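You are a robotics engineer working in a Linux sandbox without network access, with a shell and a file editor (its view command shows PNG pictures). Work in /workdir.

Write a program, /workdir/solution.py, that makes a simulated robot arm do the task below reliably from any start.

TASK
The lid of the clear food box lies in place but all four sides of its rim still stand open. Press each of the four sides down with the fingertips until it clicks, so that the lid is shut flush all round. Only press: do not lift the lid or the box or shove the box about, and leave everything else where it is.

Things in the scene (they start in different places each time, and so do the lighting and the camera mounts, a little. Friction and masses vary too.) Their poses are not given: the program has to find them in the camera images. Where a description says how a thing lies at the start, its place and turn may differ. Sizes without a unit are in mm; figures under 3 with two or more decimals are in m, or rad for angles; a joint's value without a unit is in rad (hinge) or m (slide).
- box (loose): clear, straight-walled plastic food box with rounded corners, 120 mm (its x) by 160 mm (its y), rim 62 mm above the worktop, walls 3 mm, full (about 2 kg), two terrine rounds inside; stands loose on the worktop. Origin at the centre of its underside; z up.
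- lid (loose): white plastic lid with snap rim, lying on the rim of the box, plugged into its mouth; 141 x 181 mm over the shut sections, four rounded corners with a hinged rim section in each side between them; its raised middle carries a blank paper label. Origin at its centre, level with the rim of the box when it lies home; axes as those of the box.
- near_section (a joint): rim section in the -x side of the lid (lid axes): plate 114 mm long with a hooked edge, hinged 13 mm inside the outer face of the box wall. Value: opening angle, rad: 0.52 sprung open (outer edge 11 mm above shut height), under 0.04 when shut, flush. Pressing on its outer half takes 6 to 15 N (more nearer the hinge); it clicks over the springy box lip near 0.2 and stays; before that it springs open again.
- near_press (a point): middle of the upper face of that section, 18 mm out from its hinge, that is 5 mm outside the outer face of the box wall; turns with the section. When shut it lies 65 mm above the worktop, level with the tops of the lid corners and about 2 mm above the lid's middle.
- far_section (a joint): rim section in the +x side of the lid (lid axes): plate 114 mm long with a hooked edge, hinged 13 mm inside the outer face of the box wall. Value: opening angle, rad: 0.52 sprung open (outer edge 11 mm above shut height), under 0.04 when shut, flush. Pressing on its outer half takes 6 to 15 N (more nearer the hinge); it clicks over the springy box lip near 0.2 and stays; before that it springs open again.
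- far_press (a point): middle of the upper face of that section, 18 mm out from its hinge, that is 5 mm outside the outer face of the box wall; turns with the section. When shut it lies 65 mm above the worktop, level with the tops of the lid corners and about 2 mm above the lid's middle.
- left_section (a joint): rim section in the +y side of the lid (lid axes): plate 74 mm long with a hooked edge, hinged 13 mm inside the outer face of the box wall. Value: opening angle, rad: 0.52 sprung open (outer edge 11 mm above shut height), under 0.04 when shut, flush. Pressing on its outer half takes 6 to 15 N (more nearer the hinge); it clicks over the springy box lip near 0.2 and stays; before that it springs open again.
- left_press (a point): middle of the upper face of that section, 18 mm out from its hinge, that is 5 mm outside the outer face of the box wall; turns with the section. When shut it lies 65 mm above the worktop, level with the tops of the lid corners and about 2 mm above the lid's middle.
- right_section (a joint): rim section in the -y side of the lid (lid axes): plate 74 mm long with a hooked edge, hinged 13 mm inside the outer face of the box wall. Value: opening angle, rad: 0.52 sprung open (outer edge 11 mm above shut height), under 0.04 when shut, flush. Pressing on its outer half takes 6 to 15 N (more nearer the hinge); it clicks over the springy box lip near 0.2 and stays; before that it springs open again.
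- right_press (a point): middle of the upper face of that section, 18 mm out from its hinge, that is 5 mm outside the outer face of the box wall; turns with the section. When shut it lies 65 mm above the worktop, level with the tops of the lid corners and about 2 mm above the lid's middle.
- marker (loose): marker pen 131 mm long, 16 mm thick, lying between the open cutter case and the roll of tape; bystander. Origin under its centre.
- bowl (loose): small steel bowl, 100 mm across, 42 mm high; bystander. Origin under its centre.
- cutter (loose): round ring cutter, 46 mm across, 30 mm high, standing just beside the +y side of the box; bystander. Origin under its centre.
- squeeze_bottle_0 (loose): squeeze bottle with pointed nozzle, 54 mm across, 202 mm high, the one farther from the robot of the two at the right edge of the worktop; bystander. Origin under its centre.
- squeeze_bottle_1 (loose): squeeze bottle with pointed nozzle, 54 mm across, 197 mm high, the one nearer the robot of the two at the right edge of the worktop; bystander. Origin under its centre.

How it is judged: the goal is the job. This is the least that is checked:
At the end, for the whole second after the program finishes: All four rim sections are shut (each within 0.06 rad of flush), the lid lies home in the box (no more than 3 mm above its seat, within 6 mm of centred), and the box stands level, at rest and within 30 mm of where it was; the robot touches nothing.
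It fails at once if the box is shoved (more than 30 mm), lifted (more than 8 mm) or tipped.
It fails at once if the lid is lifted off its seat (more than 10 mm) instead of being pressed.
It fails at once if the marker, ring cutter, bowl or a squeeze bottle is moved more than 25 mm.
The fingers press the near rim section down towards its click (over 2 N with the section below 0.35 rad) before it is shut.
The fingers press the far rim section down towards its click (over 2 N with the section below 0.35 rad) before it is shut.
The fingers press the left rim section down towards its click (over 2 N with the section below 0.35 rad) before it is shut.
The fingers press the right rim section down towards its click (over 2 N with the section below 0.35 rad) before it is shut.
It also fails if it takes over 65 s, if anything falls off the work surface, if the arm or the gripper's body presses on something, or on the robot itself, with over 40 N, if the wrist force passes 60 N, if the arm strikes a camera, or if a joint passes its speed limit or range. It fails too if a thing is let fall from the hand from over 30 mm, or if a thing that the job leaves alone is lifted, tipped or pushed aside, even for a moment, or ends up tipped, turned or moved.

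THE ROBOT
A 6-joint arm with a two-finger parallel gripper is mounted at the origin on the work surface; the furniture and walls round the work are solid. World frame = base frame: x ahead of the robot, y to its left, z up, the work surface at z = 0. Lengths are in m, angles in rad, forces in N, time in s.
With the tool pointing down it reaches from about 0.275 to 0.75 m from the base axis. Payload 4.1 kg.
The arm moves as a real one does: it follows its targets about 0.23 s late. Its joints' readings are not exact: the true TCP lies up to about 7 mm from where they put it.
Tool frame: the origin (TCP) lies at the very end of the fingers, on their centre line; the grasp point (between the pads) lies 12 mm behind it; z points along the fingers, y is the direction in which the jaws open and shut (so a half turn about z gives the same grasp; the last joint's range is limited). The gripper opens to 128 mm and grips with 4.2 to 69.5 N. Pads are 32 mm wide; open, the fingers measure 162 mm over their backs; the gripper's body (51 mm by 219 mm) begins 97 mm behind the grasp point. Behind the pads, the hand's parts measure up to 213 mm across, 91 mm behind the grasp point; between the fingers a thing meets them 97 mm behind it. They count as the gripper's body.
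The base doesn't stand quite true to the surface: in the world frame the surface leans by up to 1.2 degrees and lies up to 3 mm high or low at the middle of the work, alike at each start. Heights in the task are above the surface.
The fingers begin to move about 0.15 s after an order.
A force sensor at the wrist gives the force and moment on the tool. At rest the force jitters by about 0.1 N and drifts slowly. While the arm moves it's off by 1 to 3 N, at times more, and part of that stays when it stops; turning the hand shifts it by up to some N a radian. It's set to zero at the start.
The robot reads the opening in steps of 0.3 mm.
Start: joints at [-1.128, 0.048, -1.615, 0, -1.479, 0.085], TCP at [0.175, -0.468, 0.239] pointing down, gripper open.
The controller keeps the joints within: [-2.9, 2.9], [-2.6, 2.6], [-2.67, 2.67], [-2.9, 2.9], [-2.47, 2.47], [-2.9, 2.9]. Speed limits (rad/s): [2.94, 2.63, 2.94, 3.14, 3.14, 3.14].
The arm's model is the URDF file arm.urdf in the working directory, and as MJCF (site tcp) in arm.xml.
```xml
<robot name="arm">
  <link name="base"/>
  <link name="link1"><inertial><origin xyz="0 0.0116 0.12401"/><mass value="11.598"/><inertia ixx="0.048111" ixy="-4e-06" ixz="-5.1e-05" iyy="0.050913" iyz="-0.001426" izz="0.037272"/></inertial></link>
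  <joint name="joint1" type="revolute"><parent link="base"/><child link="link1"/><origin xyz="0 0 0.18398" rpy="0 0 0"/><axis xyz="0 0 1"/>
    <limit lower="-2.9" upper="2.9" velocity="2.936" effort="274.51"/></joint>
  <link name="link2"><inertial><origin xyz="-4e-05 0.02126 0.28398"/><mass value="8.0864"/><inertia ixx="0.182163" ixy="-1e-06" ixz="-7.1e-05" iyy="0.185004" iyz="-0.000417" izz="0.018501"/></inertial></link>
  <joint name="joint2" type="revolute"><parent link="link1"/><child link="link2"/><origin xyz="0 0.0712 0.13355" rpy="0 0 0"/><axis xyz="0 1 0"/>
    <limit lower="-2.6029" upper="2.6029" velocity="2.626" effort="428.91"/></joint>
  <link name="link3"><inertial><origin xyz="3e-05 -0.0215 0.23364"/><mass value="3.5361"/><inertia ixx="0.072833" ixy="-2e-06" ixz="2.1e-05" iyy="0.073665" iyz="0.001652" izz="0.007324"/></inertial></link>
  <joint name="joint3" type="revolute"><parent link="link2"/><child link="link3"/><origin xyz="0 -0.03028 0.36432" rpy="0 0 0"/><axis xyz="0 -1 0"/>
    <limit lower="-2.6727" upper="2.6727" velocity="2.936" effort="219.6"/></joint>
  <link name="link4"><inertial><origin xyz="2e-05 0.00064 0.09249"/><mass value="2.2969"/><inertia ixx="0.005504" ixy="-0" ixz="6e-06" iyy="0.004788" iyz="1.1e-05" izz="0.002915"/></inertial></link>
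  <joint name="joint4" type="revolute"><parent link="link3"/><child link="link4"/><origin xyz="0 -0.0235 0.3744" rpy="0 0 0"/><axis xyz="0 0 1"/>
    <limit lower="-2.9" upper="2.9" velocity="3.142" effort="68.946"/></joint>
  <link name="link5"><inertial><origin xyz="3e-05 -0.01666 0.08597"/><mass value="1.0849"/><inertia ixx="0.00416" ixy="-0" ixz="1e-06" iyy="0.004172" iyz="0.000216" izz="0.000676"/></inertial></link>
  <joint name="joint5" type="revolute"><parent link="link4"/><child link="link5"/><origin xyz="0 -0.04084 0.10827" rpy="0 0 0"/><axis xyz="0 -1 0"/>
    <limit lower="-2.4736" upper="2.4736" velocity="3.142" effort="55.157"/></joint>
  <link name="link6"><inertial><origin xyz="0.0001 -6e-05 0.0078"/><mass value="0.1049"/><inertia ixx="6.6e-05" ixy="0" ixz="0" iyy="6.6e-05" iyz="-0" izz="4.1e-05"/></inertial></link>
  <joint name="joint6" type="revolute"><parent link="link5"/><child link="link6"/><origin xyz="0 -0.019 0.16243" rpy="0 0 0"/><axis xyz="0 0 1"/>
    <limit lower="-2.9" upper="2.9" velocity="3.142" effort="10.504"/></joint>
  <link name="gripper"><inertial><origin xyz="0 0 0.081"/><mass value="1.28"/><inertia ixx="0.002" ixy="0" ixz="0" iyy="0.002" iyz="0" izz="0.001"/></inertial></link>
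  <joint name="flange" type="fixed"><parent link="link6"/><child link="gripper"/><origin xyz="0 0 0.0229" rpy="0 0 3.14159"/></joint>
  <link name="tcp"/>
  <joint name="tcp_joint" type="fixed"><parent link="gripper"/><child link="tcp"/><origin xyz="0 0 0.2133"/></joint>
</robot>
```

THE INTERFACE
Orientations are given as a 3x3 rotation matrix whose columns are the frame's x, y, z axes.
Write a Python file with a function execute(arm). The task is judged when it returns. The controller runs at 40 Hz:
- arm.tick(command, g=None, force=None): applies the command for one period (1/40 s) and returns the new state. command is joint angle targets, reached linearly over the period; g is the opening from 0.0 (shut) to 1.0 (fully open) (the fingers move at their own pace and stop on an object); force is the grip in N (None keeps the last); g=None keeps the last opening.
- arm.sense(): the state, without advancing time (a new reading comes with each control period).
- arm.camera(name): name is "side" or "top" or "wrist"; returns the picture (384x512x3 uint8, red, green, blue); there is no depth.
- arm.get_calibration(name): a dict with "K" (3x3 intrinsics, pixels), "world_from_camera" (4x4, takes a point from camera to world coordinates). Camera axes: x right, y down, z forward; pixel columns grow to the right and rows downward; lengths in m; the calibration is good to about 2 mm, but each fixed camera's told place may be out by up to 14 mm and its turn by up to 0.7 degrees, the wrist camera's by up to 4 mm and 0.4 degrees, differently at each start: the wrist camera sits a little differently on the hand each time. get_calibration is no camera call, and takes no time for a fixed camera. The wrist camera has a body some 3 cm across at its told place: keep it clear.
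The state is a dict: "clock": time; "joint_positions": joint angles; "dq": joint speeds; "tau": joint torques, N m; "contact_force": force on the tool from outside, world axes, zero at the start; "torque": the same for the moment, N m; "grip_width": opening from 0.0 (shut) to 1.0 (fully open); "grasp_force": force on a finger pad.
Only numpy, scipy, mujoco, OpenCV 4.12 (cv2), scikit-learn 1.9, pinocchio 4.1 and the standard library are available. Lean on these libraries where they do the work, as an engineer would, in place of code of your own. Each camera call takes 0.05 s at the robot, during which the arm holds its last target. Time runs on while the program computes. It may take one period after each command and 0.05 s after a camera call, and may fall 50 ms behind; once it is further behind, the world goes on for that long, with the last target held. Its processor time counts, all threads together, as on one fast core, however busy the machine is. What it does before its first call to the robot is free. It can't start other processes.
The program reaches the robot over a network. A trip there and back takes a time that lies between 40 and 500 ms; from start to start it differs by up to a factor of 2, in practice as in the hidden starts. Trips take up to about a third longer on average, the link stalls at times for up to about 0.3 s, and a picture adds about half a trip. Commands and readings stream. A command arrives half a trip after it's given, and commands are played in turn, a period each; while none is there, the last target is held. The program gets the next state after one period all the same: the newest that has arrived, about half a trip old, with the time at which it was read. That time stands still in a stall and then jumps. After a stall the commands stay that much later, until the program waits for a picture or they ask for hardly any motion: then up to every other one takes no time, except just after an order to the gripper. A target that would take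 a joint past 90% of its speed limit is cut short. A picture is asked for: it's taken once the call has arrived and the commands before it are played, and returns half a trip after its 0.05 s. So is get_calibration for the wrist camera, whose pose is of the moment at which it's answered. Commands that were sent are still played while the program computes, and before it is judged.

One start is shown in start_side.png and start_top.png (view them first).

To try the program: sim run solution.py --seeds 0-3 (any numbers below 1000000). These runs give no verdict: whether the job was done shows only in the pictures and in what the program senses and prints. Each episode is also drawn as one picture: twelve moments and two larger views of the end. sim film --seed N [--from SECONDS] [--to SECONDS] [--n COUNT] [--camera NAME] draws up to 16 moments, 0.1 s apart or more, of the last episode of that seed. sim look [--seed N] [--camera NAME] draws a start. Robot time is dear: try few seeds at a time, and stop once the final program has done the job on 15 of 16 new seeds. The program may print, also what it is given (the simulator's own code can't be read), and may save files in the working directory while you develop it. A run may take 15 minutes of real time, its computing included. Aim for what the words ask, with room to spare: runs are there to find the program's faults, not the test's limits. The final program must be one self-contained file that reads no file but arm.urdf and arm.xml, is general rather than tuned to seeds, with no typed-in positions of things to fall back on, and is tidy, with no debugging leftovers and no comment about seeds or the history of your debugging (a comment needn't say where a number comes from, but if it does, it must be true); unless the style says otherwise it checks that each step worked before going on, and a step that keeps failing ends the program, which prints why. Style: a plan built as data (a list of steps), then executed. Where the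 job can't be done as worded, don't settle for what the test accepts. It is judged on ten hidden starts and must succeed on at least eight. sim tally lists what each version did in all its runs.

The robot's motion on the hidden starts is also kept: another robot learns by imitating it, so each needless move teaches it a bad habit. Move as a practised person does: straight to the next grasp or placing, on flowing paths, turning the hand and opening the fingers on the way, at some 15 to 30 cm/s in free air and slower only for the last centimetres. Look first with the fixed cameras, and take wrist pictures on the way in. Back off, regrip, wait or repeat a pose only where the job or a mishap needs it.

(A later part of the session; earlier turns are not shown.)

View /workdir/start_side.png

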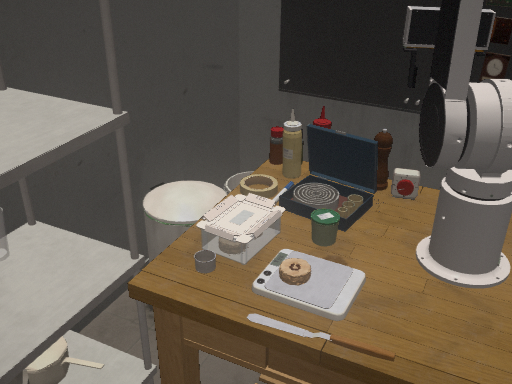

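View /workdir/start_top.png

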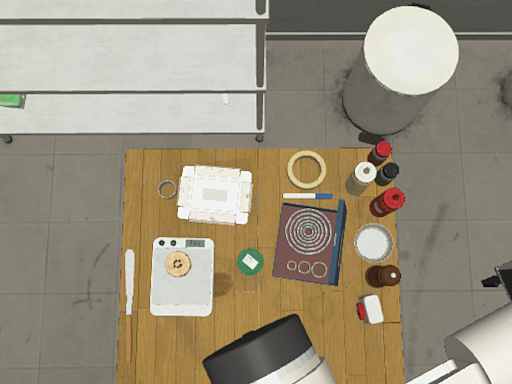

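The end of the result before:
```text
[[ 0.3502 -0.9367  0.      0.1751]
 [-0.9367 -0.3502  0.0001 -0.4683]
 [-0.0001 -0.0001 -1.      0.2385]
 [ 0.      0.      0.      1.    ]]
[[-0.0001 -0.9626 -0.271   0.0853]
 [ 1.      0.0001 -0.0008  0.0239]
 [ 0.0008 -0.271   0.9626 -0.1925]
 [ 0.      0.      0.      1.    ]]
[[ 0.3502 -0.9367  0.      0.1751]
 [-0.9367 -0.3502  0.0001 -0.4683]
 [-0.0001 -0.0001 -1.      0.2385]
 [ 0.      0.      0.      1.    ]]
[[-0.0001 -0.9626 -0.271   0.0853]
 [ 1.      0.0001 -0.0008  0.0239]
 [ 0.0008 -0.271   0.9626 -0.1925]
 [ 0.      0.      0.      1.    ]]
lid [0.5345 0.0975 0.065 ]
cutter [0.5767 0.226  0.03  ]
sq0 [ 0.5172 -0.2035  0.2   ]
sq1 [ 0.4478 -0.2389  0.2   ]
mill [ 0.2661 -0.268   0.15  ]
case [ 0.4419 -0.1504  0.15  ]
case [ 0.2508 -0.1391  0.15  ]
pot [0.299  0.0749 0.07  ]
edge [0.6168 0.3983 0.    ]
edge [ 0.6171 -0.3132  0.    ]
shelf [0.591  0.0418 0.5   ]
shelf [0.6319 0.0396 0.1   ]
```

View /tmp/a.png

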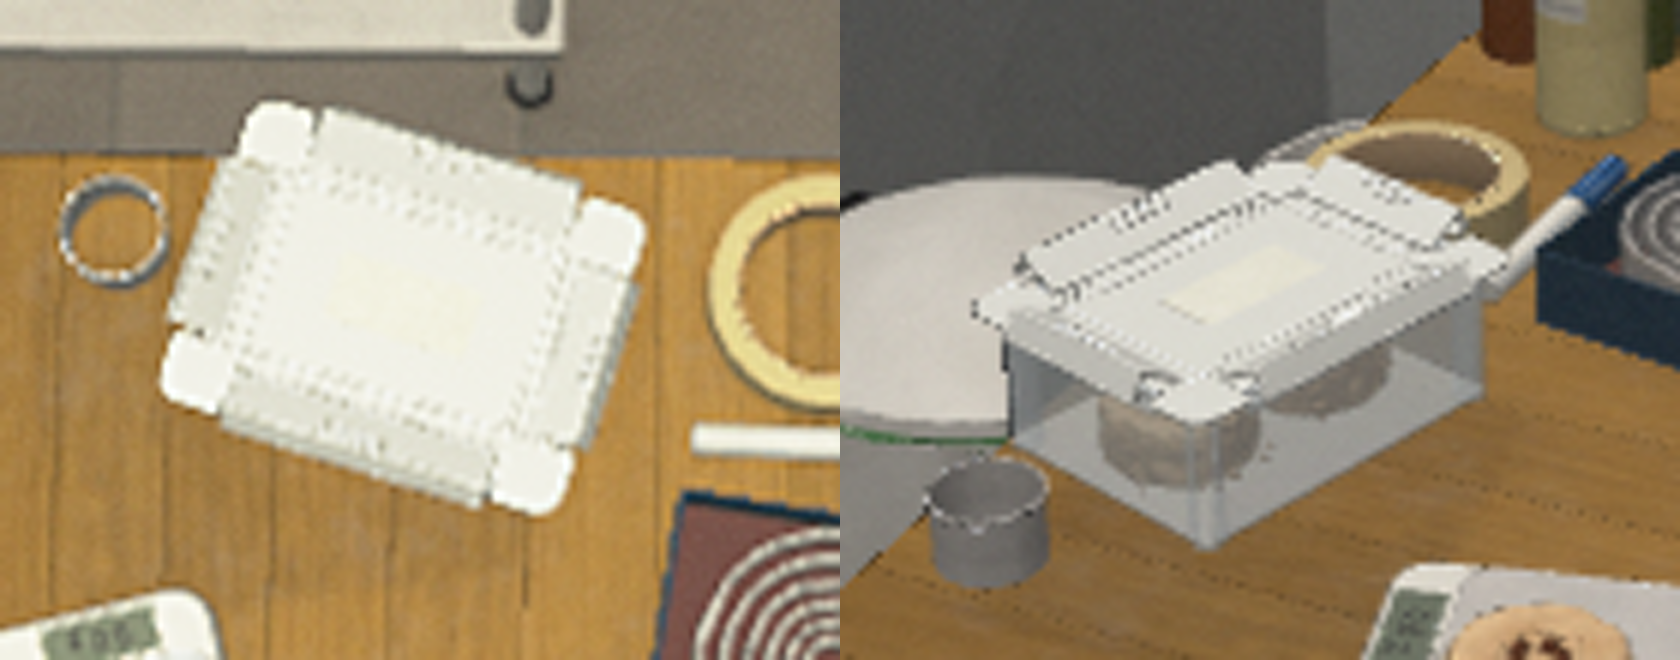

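```bash
cd /workdir; mkdir -p dev/top; for s in $(seq 0 29); do p=$(sim look --seed $s --camera top | awk '{print $2}'); mv $p dev/top/$s.png; done
cat > dev/coarse.py <<'E'
import numpy as np, cv2
LID_HALF=np.array([.0705,.0905]); SHUT_Z=.065
def project(P,K,T):
    c=(P-T[:3,3])@T[:3,:3]
    return c[...,:2]/c[...,2:]*np.diag(K)[:2]+K[:2,2]
def whiteness(im):
    return im.min(axis=2).astype(np.float32)
def find_lid(im,cal):
    cell=.004
    xs=np.arange(.15,.87,cell); ys=np.arange(-.6,.6,cell)
    X,Y=np.meshgrid(xs,ys,indexing='ij')
    uv=project(np.dstack([X,Y,np.full_like(X,SHUT_Z)]),cal['K'],cal['world_from_camera']).astype(np.float32)
    plan=cv2.remap(whiteness(im),uv,None,cv2.INTER_LINEAR)
    level=np.percentile(plan,97)
    white=np.clip((plan/level-.55)/.2,0,1).astype(np.float32)
    g=np.arange(-33,34)*cell; GX,GY=np.meshgrid(g,g,indexing='ij')
    best=[];S=[]
    yaws=np.radians(np.arange(-90,90,4))
    for yaw in yaws:
        c,s=np.cos(yaw),np.sin(yaw)
        out=np.maximum(abs(c*GX+s*GY)-LID_HALF[0],abs(c*GY-s*GX)-LID_HALF[1])
        ins=out<-.004; ring=(out>.002)&(out<.014)
        k=(4*ins/ins.sum()-ring/ring.sum()).astype(np.float32)
        S.append(cv2.filter2D(white,-1,k)-3)
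    S=np.array(S); S[:,np.hypot(X,Y)>.75]=-9
    a,i,j=np.unravel_index(S.argmax(),S.shape)
    sec=S.max(0)[np.hypot(X-xs[i],Y-ys[j])>.08].max()
    return xs[i],ys[j],yaws[a],S.max(),sec
if __name__=='__main__':
    import pickle,glob,time
    cal=pickle.load(open(sorted(glob.glob('dev/probe_*.pkl'))[0],'rb'))['top_cal']
    tiles=[]
    for s in range(30):
        im=cv2.imread(f'dev/top/{s}.png');t=time.process_time();r=find_lid(im,cal);print(s,np.round(r,3),round(time.process_time()-t,3))
        c,sn=np.cos(r[2]),np.sin(r[2]);P=np.array([[r[0]+c*a-sn*b,r[1]+sn*a+c*b,.065] for a,b in LID_HALF*np.array([[1,1],[1,-1],[-1,-1],[-1,1]])])
        cv2.polylines(im,[project(P,cal['K'],cal['world_from_camera']).round().astype(np.int32)],True,(255,0,0),1);tiles.append(im[110:330,110:430])
    cv2.imwrite('/tmp/a.png',np.vstack([np.hstack(tiles[i:i+5]) for i in range(0,30,5)]))
E
python3 dev/coarse.py
```

View /tmp/a.png

```text
0 [ 0.538  0.1   -0.314  0.95   0.348] 0.193
1 [0.506 0.14  0.314 0.957 0.466] 0.174
2 [ 0.59   0.2   -0.105  0.653  0.578] 0.163
3 [0.53  0.2   0.384 0.982 0.51 ] 0.172
4 [ 0.494  0.132 -0.244  0.953  0.335] 0.191
5 [ 0.486  0.144 -0.244  0.956  0.443] 0.171
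6 [0.598 0.128 0.105 0.723 0.495] 0.169
7 [ 0.534  0.152 -0.524  0.905  0.363] 0.17
8 [0.494 0.164 0.105 0.924 0.484] 0.187
9 [ 0.566  0.176 -0.175  0.944  0.417] 0.183
10 [ 0.498  0.164 -0.314  0.973  0.454] 0.167
11 [ 0.478  0.14  -0.663  0.956  0.419] 0.164
12 [ 0.542  0.244 -0.244  0.955  0.46 ] 0.19
13 [0.598 0.232 0.175 0.745 0.419] 0.189
14 [0.582 0.232 0.384 0.656 0.391] 0.199
15 [ 0.562  0.208 -0.105  0.921  0.434] 0.176
16 [ 0.498  0.176 -0.314  0.962  0.445] 0.148
17 [0.558 0.208 0.175 0.942 0.412] 0.173
18 [ 0.558  0.232 -0.314  0.914  0.456] 0.175
19 [ 0.522  0.176 -0.384  0.955  0.501] 0.174
20 [ 0.514  0.244 -0.244  0.916  0.429] 0.181
21 [ 0.522  0.188 -0.175  0.929  0.4  ] 0.153
22 [ 0.538  0.2   -0.105  0.943  0.433] 0.142
23 [ 0.506  0.136 -0.244  0.954  0.499] 0.143
24 [ 0.566  0.156 -0.244  0.932  0.309] 0.149
25 [ 0.57   0.164 -0.035  0.947  0.494] 0.156
26 [0.586 0.228 0.314 0.69  0.398] 0.167
27 [0.51  0.152 0.175 0.97  0.516] 0.178
28 [0.506 0.252 0.175 0.964 0.343] 0.161
29 [ 0.502  0.216 -0.314  0.946  0.391] 0.181
```

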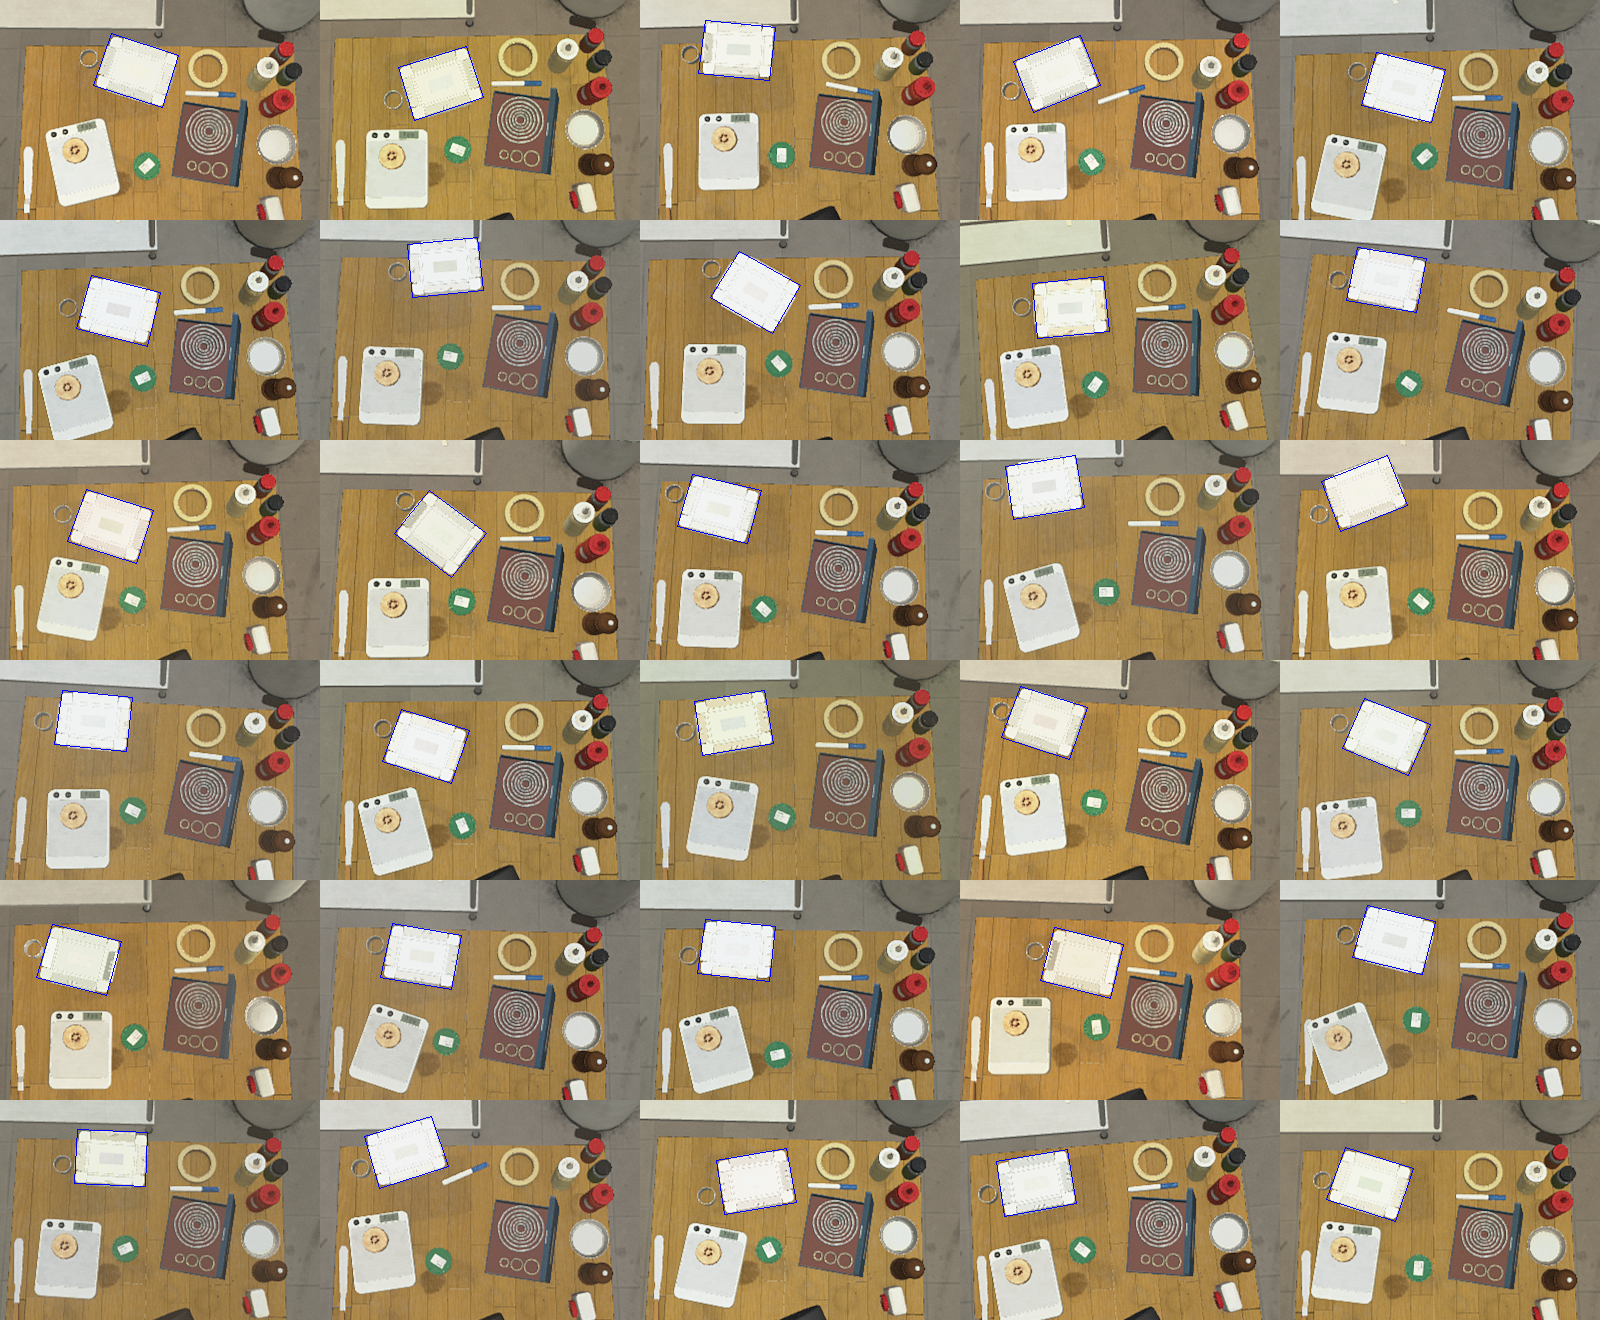

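```bash
cd /workdir; mkdir -p dev/side; for s in $(seq 0 29); do p=$(sim look --seed $s --camera side | awk '{print $2}'); mv $p dev/side/$s.png; done
python3 -c "
import cv2,numpy as np
t=[cv2.resize(cv2.imread(f'dev/side/{s}.png')[160:310,110:330],None,fx=2.4,fy=2.4,interpolation=cv2.INTER_CUBIC) for s in (2,6,13,14,26,11)]
cv2.imwrite('/tmp/a.png',np.vstack([np.hstack(t[:3]),np.hstack(t[3:])]))"
cat > dev/mk.py <<'E'
src=open('/workdir/dev/coarse.py').read().split("if __name__")[0]
src+='''
import mujoco,pickle,time
from scipy.spatial.transform import Rotation as Rot
m=mujoco.MjModel.from_xml_path('arm.xml');d=mujoco.MjData(m)
def fk(q):
    d.qpos[:]=q;mujoco.mj_kinematics(m,d);mujoco.mj_comPos(m,d);T=np.eye(4);T[:3,:3]=d.site_xmat[0].reshape(3,3);T[:3,3]=d.site_xpos[0];return T
def ik(p,yaw,q):
    R=Rot.from_euler('z',yaw).as_matrix()@np.diag([1,-1,-1.]);q=q.copy();J=np.zeros((6,6))
    for _ in range(4):
        T=fk(q);mujoco.mj_jacSite(m,d,J[:3],J[3:],0)
        q+=np.linalg.solve(J,np.r_[p-T[:3,3],Rot.from_matrix(R@T[:3,:3].T).as_rotvec()])
    return q
def execute(arm):
    s=arm.sense();q=s['joint_positions'].copy();T=fk(q)
    out={'top':arm.camera('top'),'top_cal':arm.get_calibration('top'),'side':arm.camera('side'),'side_cal':arm.get_calibration('side'),'w0':arm.get_calibration('wrist'),'q0':q.copy(),'im0':arm.camera('wrist'),'shots':[]}
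    x,y,yaw,sc,sec=find_lid(out['top'],out['top_cal']);out['lid']=(x,y,yaw);print(x,y,yaw,sc,sec)
    cur=np.r_[T[:3,3],np.arctan2(T[1,0],T[0,0])]
    def go(t,dur,g=None):
        nonlocal cur,q
        n=int(dur*40)
        for i in range(1,n+1):
            u=i/n;u=u**3*(10-15*u+6*u*u);p=cur+(t-cur)*u;q=ik(p[:3],p[3],q);arm.tick(q,g)
        cur=t
    def shot():
        for _ in range(20):arm.tick(q)
        im=arm.camera('wrist');out['shots'].append((im,arm.sense(),arm.get_calibration('wrist')))
    go(cur+[0,0,.04,0],.5)
    go(np.array([x,y,.27,yaw-np.pi/2]),2.5)
    go(np.array([x,y,.16,yaw-np.pi/2]),.8);shot()
    go(np.array([x,y,.11,yaw-np.pi/2]),.5);shot()
    go(np.array([x,y,.11,yaw-np.pi/2]),.8,0);shot()
    out['side2']=arm.camera('side')
    pickle.dump(out,open('/workdir/dev/hover_%d.pkl'%int(time.time()*1000),'wb'))
'''
open('/workdir/dev/hover.py','w').write(src)
E
python3 dev/mk.py; sim run dev/hover.py --seeds 2; sim run dev/hover.py --seeds 11
python3 -c "
import cv2,numpy as np,pickle,glob
r=[]
for f in sorted(glob.glob('dev/hover_*.pkl')):
    o=pickle.load(open(f,'rb'));r.append(np.hstack([s[0] for s in o['shots']]+[o['side2']]))
cv2.imwrite('/tmp/b.png',np.vstack(r)[...,::-1])"
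```

View /tmp/a.png

View /tmp/b.png

```text
seed 2: ran (9.27 s, 0.05 s of it while the program computed)
  peaks (forces smoothed over 0.04 s; joint_speed as a share of its limit): {'wrist_N': 1.36, 'joint_speed': 0.54}
  printed:
    0.5820000000000004 0.18800000000000072 -0.10471975511965978 0.6894903 0.47907853
seed 2 drawn, picture: /workdir/pics/film_3_2.png
1 run
seed 11: ran (8.95 s)
  peaks (forces smoothed over 0.04 s; joint_speed as a share of its limit): {'wrist_N': 1.31, 'joint_speed': 0.64}
  printed:
    0.4660000000000003 0.13200000000000067 -0.5934119456780721 0.95542884 0.47555518
seed 11 drawn, picture: /workdir/pics/film_4_11.png
1 run
```

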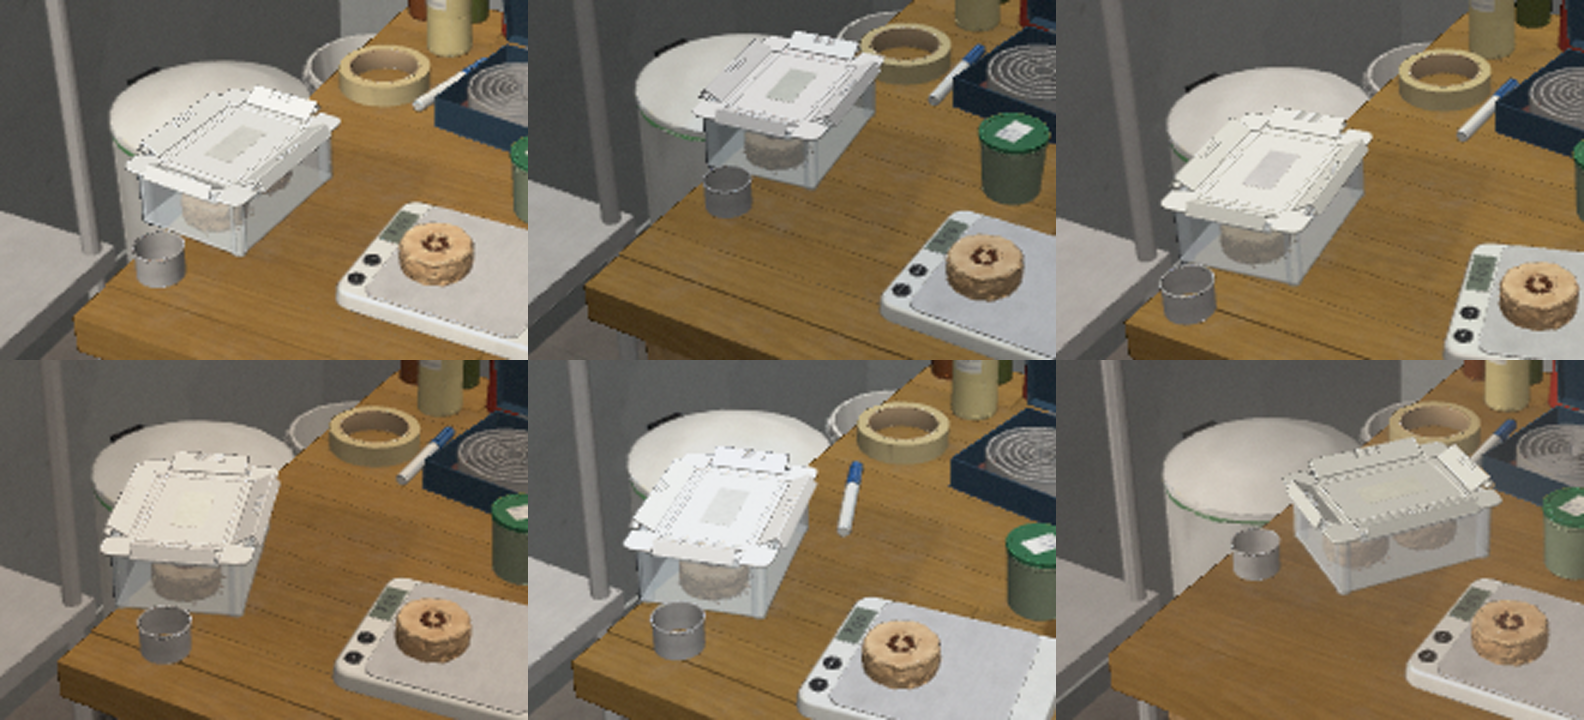

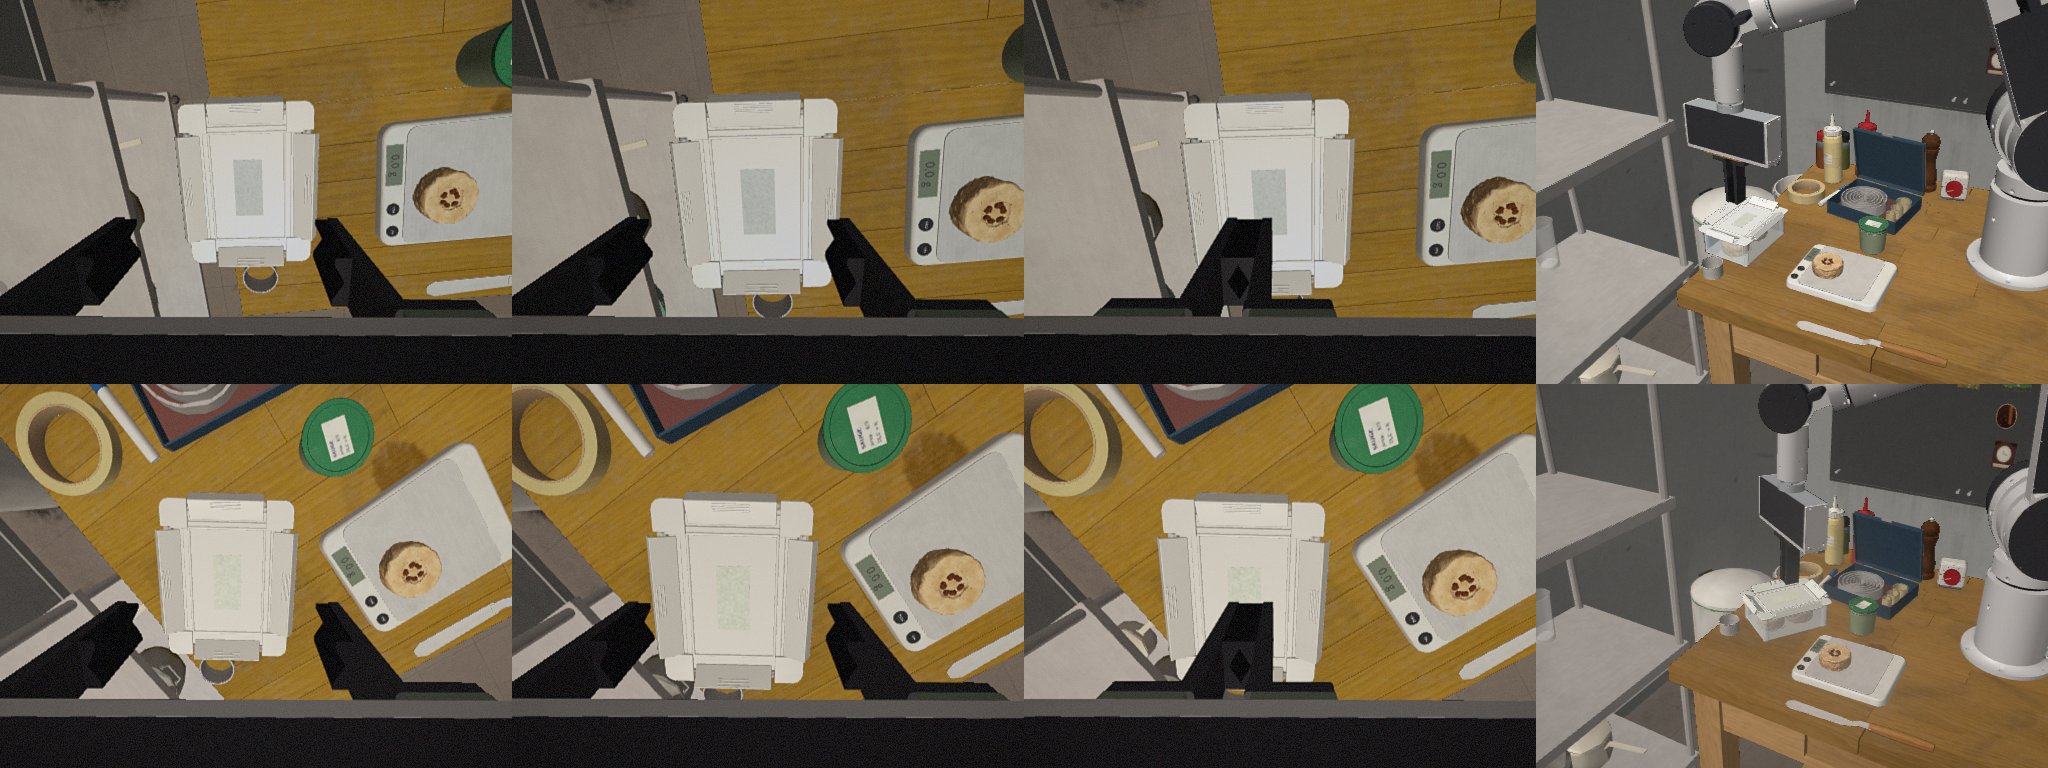

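```bash
cd /workdir; python3 -c "
import cv2,numpy as np,pickle,glob
O=[pickle.load(open(f,'rb')) for f in sorted(glob.glob('dev/hover_*.pkl'))]
z=lambda im:cv2.resize(im,None,fx=4,fy=4,interpolation=cv2.INTER_CUBIC)
cv2.imwrite('/tmp/a.png',np.hstack([z(O[0]['shots'][1][0][80:320,120:350]),z(O[1]['shots'][1][0][80:320,110:340])])[...,::-1])
g=lambda im:(255*(im/255.)**.45).astype(np.uint8)
z=lambda im:cv2.resize(g(im),None,fx=6,fy=6,interpolation=cv2.INTER_CUBIC)
cv2.imwrite('/tmp/b.png',np.hstack([z(O[0]['shots'][0][0][200:320,70:170]),z(O[0]['shots'][0][0][200:320,290:390]),z(O[0]['shots'][2][0][200:320,170:270])])[...,::-1])
"
```

View /tmp/a.png

View /tmp/b.png

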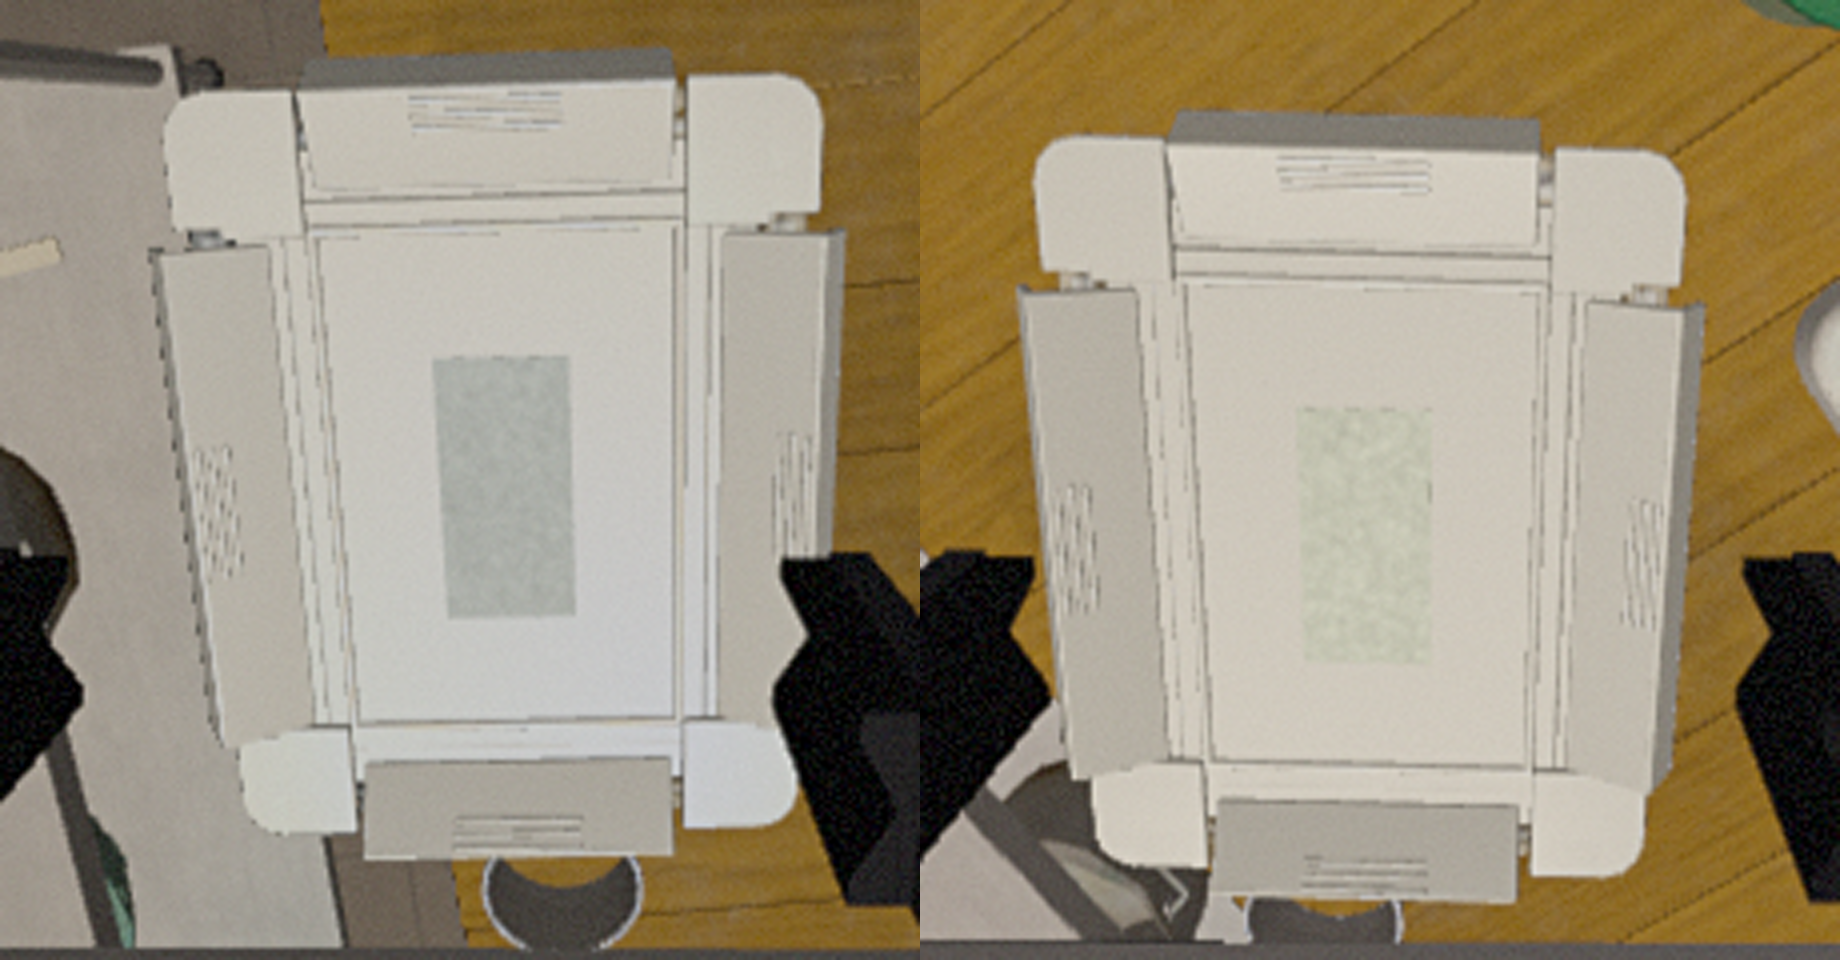

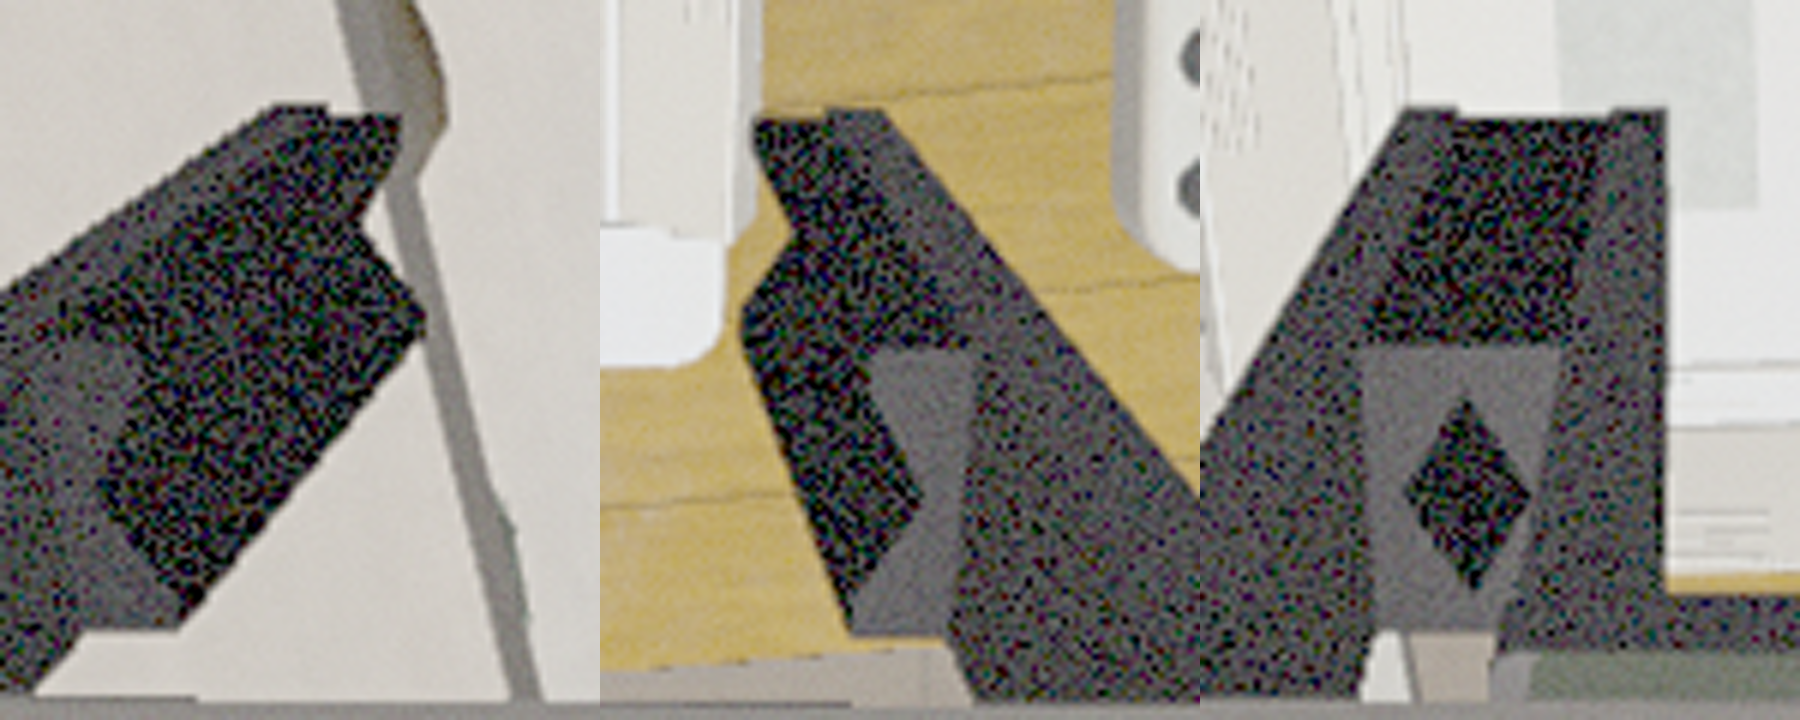

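```bash
cd /workdir; cat > dev/b.py <<'E'
import numpy as np,pickle,glob,mujoco,cv2,sys
sys.path.insert(0,'dev')
from hover import *
from scipy.optimize import least_squares
np.set_printoptions(precision=4,suppress=True)
O=[pickle.load(open(f,'rb')) for f in sorted(glob.glob('dev/hover_*.pkl'))]
def bp(c,u,v,z):
    r=c['world_from_camera'][:3,:3]@np.linalg.solve(c['K'],[u,v,1]);p=c['world_from_camera'][:3,3];return p+r*(z-p[2])/r[2]
tiles=[]
for o,off,pts in zip(O,(120,110),([(240,91),(740,74),(822,150),(798,770),(730,828),(320,832),(243,780),(168,170)],[(180,135),(680,150),(765,230),(725,820),(660,876),(250,866),(175,810),(118,220)])):
    im,s,c=o['shots'][1];T=fk(s['joint_positions']);print(T[:3,3],s['contact_force']);print(np.linalg.inv(T)@c['world_from_camera']);print(np.linalg.inv(fk(o['q0']))@o['w0']['world_from_camera'])
    uv=[(off+(u+.5)/4-.5,80+(v+.5)/4-.5) for u,v in pts]
    def res(p):
        P=np.array([bp(c,u,v,p[3])[:2] for u,v in uv])-p[:2];cs,sn=np.cos(p[2]),np.sin(p[2]);L=P@np.array([[cs,-sn],[sn,cs]])
        return np.array([L[0,1]+p[5],L[1,1]+p[5],L[2,0]+p[4],L[3,0]+p[4],L[4,1]-p[5],L[5,1]-p[5],L[6,0]-p[4],L[7,0]-p[4],p[3]-.065])
    r=least_squares(res,[*o['lid'],.065,.07,.09]);print(r.x,r.fun*1000,o['lid'])
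    p=r.x;g=np.arange(-420,421)*.00025;X,Y=np.meshgrid(g,g);cs,sn=np.cos(p[2]),np.sin(p[2])
    P=np.dstack([p[0]+cs*-X-sn*Y,p[1]+sn*-X+cs*Y,0*X+p[3]])
    t=cv2.remap(im,project(P,c['K'],c['world_from_camera']).astype(np.float32),None,cv2.INTER_CUBIC)
    for k in range(-10,11):
        for j in range(-10,11): cv2.circle(t,(420+40*k,420+40*j),1,(255,0,0),-1)
    tiles.append(t)
    Tc=np.linalg.inv(T)@c['world_from_camera']
    print(project(np.array([[.016,y,0] for y in (-.08,-.064,.064,.08)]+[[-.016,y,0] for y in (-.064,.064)]),c['K'],Tc))
cv2.imwrite('/tmp/a.png',np.hstack(tiles)[...,::-1])
E
python3 dev/b.py
```

View /tmp/a.png

```text
[0.5827 0.1883 0.111 ] [-0.1267 -0.3922 -0.0551]
[[-0.0001 -0.9626 -0.2709  0.0853]
 [ 1.      0.0001 -0.0006  0.024 ]
 [ 0.0006 -0.2709  0.9626 -0.1924]
 [ 0.      0.      0.      1.    ]]
[[-0.0001 -0.9626 -0.271   0.0853]
 [ 1.      0.0001 -0.0008  0.0239]
 [ 0.0008 -0.271   0.9626 -0.1925]
 [ 0.      0.      0.      1.    ]]
[ 0.5675  0.1798 -0.0775  0.065   0.0656  0.0849] [ 0.2406 -0.2406 -0.2302  0.2302  0.7262 -0.7262 -0.5698  0.5698  0.0081] (np.float64(0.5820000000000004), np.float64(0.18800000000000072), np.float64(-0.10471975511965978))
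[[111.8811 213.753 ]
 [134.3138 213.7551]
 [313.8456 213.772 ]
 [336.2959 213.7741]
 [139.3398 254.3606]
 [311.5539 254.3905]]
[0.4668 0.1323 0.1111] [-1.1647  0.371   0.2472]
[[-0.0001 -0.9626 -0.2708  0.0853]
 [ 1.      0.0001 -0.0006  0.0239]
 [ 0.0006 -0.2708  0.9626 -0.1924]
 [ 0.      0.      0.      1.    ]]
[[-0.0001 -0.9626 -0.271   0.0853]
 [ 1.      0.0001 -0.0008  0.0239]
 [ 0.0008 -0.271   0.9626 -0.1925]
 [ 0.      0.      0.      1.    ]]
[ 0.4746  0.1288 -0.617   0.065   0.0658  0.0848] [-0.2779  0.2779 -0.2877  0.2877  0.1782 -0.1782 -0.6198  0.6198  0.0048] (np.float64(0.4660000000000003), np.float64(0.13200000000000067), np.float64(-0.5934119456780721))
[[111.9748 213.8051]
 [134.4027 213.808 ]
 [313.9081 213.831 ]
 [336.3565 213.8338]
 [139.4232 254.4062]
 [311.6145 254.444 ]]
```

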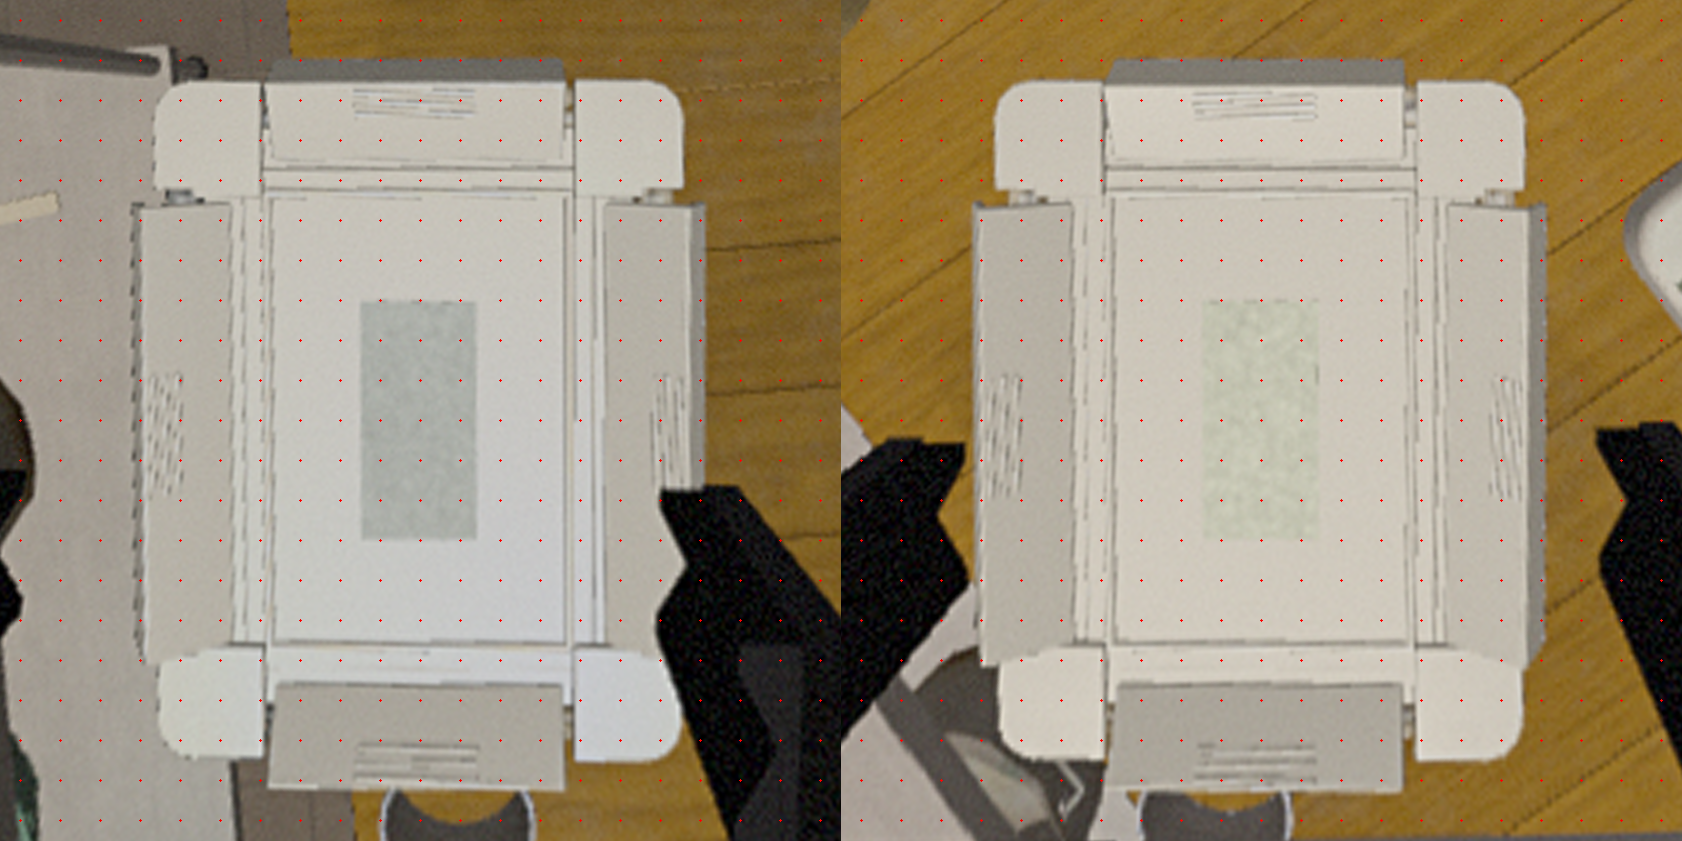

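```bash
cd /workdir; cat > dev/fine.py <<'E'
import numpy as np, cv2
from scipy.optimize import least_squares
from scipy.ndimage import map_coordinates
from scipy.spatial.transform import Rotation
def project(P,K,T):
    c=(P-T[:3,3])@T[:3,:3]
    return c[...,:2]/c[...,2:]*np.diag(K)[:2]+K[:2,2]
CO=np.array([.066,.085]);CR=.011;CI=np.array([.0385,.058])
def outline():
    pts=[];nrm=[]
    def line(a,b,n):
        k=max(2,int(np.linalg.norm(np.subtract(a,b))/.004))
        for p in np.linspace(a,b,k): pts.append(p);nrm.append(n)
    line((CO[0],CI[1]+.004,0),(CO[0],CO[1]-CR,0),(1,0,0))
    line((CI[0]+.003,CO[1],0),(CO[0]-CR,CO[1],0),(0,1,0))
    line((CI[0],CI[1]+.012,0),(CI[0],CO[1]-.002,0),(1,0,0))
    for a in np.radians([18,36,54,72]):
        n=np.array([np.cos(a),np.sin(a),0]);pts.append(np.r_[CO-CR,0]+CR*n);nrm.append(n)
    S=np.array([[1,1,1],[1,-1,1],[-1,1,1],[-1,-1,1]])[:,None]
    return (S*np.array(pts)).reshape(-1,3),(S*np.array(nrm)).reshape(-1,3)
def place(p,P):
    return P@Rotation.from_euler('z',p[3]).as_matrix().T+p[:3]
def refine(im,K,T,guess):
    P,N=outline()
    f=cv2.GaussianBlur(im.astype(np.float32),(0,0),.9)
    gx=cv2.Sobel(f,-1,1,0,scale=1/8);gy=cv2.Sobel(f,-1,0,1,scale=1/8)
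    def view(p):
        uv=project(place(p,P),K,T);n=project(place(p,P+1e-3*N),K,T)-uv
        return uv,n/np.linalg.norm(n,axis=1,keepdims=True)
    def strength(uv,n):
        m=uv.astype(np.float32)
        g=cv2.remap(gx,m,None,cv2.INTER_LINEAR)*n[:,:1]+cv2.remap(gy,m,None,cv2.INTER_LINEAR)*n[:,1:]
        return np.sqrt((g*g).mean(-1))
    sh=np.arange(-.036,.0361,.002);D=np.array(np.meshgrid(sh,sh,[0])).reshape(3,-1).T
    best=(-1,None)
    for dy in np.radians(np.arange(-6,6.1,1.5)):
        p=guess+[0,0,0,dy];s=np.tanh(strength(project(place(p,P)+D[:,None],K,T),view(p)[1].astype(np.float32))/6).mean(1)
        if s.max()>best[0]:best=(s.max(),p+np.r_[D[s.argmax()],0])
    p=best[1]
    for r in (4,3,2):
        uv,n=view(p);o=np.arange(-r,r+.01,.25)
        s=strength(uv+o[:,None,None]*n,n);k=s.argmax(0);ok=(s.max(0)>3)&(k>0)&(k<len(o)-1)
        tgt=uv+o[k,None]*n
        fit=least_squares(lambda p:((project(place(p,P),K,T)-tgt)*n).sum(1)[ok],p,loss='cauchy',f_scale=.5,x_scale=[1,1,1,10]);p=fit.x
    return p,(abs(fit.fun)<1).sum()/len(P),best[0],np.median(abs(fit.fun))
if __name__=='__main__':
    import pickle,glob,time
    from hover import fk
    np.set_printoptions(precision=4,suppress=True)
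    for f in sorted(glob.glob('dev/hover_*.pkl')):
        o=pickle.load(open(f,'rb'))
        for im,s,c in o['shots']:
            t=time.process_time();print(refine(im,c['K'],c['world_from_camera'],np.array([*o['lid'][:2],.065,o['lid'][2]])),time.process_time()-t)
E
python3 dev/fine.py
python3 - <<'E'
a=open('/workdir/dev/hover.py').read().split('def execute')[0]+open('/workdir/dev/fine.py').read().split('if __name__')[0]
a+='''
def execute(arm):
    s=arm.sense();q=s['joint_positions'].copy();T=fk(q);log=[]
    x,y,yaw,sc,sec=find_lid(arm.camera('top'),arm.get_calibration('top'))
    cur=np.r_[T[:3,3],np.arctan2(T[1,0],T[0,0])];tag=0
    def tick(p,g=None):
        nonlocal q
        q=ik(p[:3],p[3],q);s=arm.tick(q,g,10 if g is not None else None);log.append(np.r_[s['clock'],tag,p[:3],fk(s['joint_positions'])[:3,3],s['contact_force'],s['torque'],s['grip_width']]);return s
    def go(t,dur,g=None):
        nonlocal cur
        n=int(dur*40)
        for i in range(1,n+1):
            u=i/n;u=u**3*(10-15*u+6*u*u);tick(cur+(t-cur)*u,g)
        cur=t.copy()
    go(cur+[0,0,.04,0],.5)
    go(np.array([x,y,.27,yaw-np.pi/2]),2.5)
    go(np.array([x,y,.14,yaw-np.pi/2]),.8);go(cur,.5)
    im=arm.camera('wrist');c=arm.get_calibration('wrist');shots=[(im,c)]
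    p,*r=refine(im,c['K'],c['world_from_camera'],np.array([x,y,.065,yaw]));print(x,y,yaw,p,r)
    for k,(off,g,lim) in enumerate([(0,112/128,30),(.085,0,20),(-.085,0,20)]):
        t=np.r_[place(p,np.array([0,off,.022])),p[3]-np.pi/2];go(t,1.2,g);go(cur,.4)
        tag=k+1;f0=np.mean([l[10] for l in log[-5:]])
        while cur[2]>p[2]-.010:
            cur[2]-=.006/40;f=tick(cur)['contact_force'][2]-f0
            if f>lim+10 or (f>lim and cur[2]<p[2]):break
        go(cur,.5)
        go(cur+[0,0,.022,0],1.5);tag=0
    go(np.array([*p[:2],.14,p[3]-np.pi/2]),.8,1);go(cur,.5);shots.append((arm.camera('wrist'),arm.get_calibration('wrist')))
    pickle.dump((np.array(log),p,shots),open('/workdir/dev/press.pkl','wb'))
'''
open('/workdir/dev/press.py','w').write(a)
E
```

```text
(array([ 0.567 ,  0.1794,  0.0666, -0.0761]), np.float64(0.9038461538461539), np.float32(0.9315779), np.float64(0.4662987805719896)) 0.1481408660000001
(array([ 0.5673,  0.1797,  0.0651, -0.0751]), np.float64(0.8076923076923077), np.float32(0.9188878), np.float64(0.2973098190361873)) 0.123458434
(array([ 0.5677,  0.1799,  0.0658, -0.0799]), np.float64(0.7307692307692307), np.float32(0.78178936), np.float64(0.2530888761651436)) 0.12555345500000015
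(array([ 0.4742,  0.1284,  0.0669, -0.6207]), np.float64(0.8653846153846154), np.float32(0.9399739), np.float64(0.3053977633675149)) 0.13584058999999993
(array([ 0.4746,  0.1287,  0.0652, -0.6179]), np.float64(0.8846153846153846), np.float32(0.9433701), np.float64(0.2660159696870581)) 0.14567561600000012
(array([ 0.4748,  0.1289,  0.0654, -0.6176]), np.float64(0.6538461538461539), np.float32(0.84270865), np.float64(0.3697486459114364)) 0.13208583800000007
```

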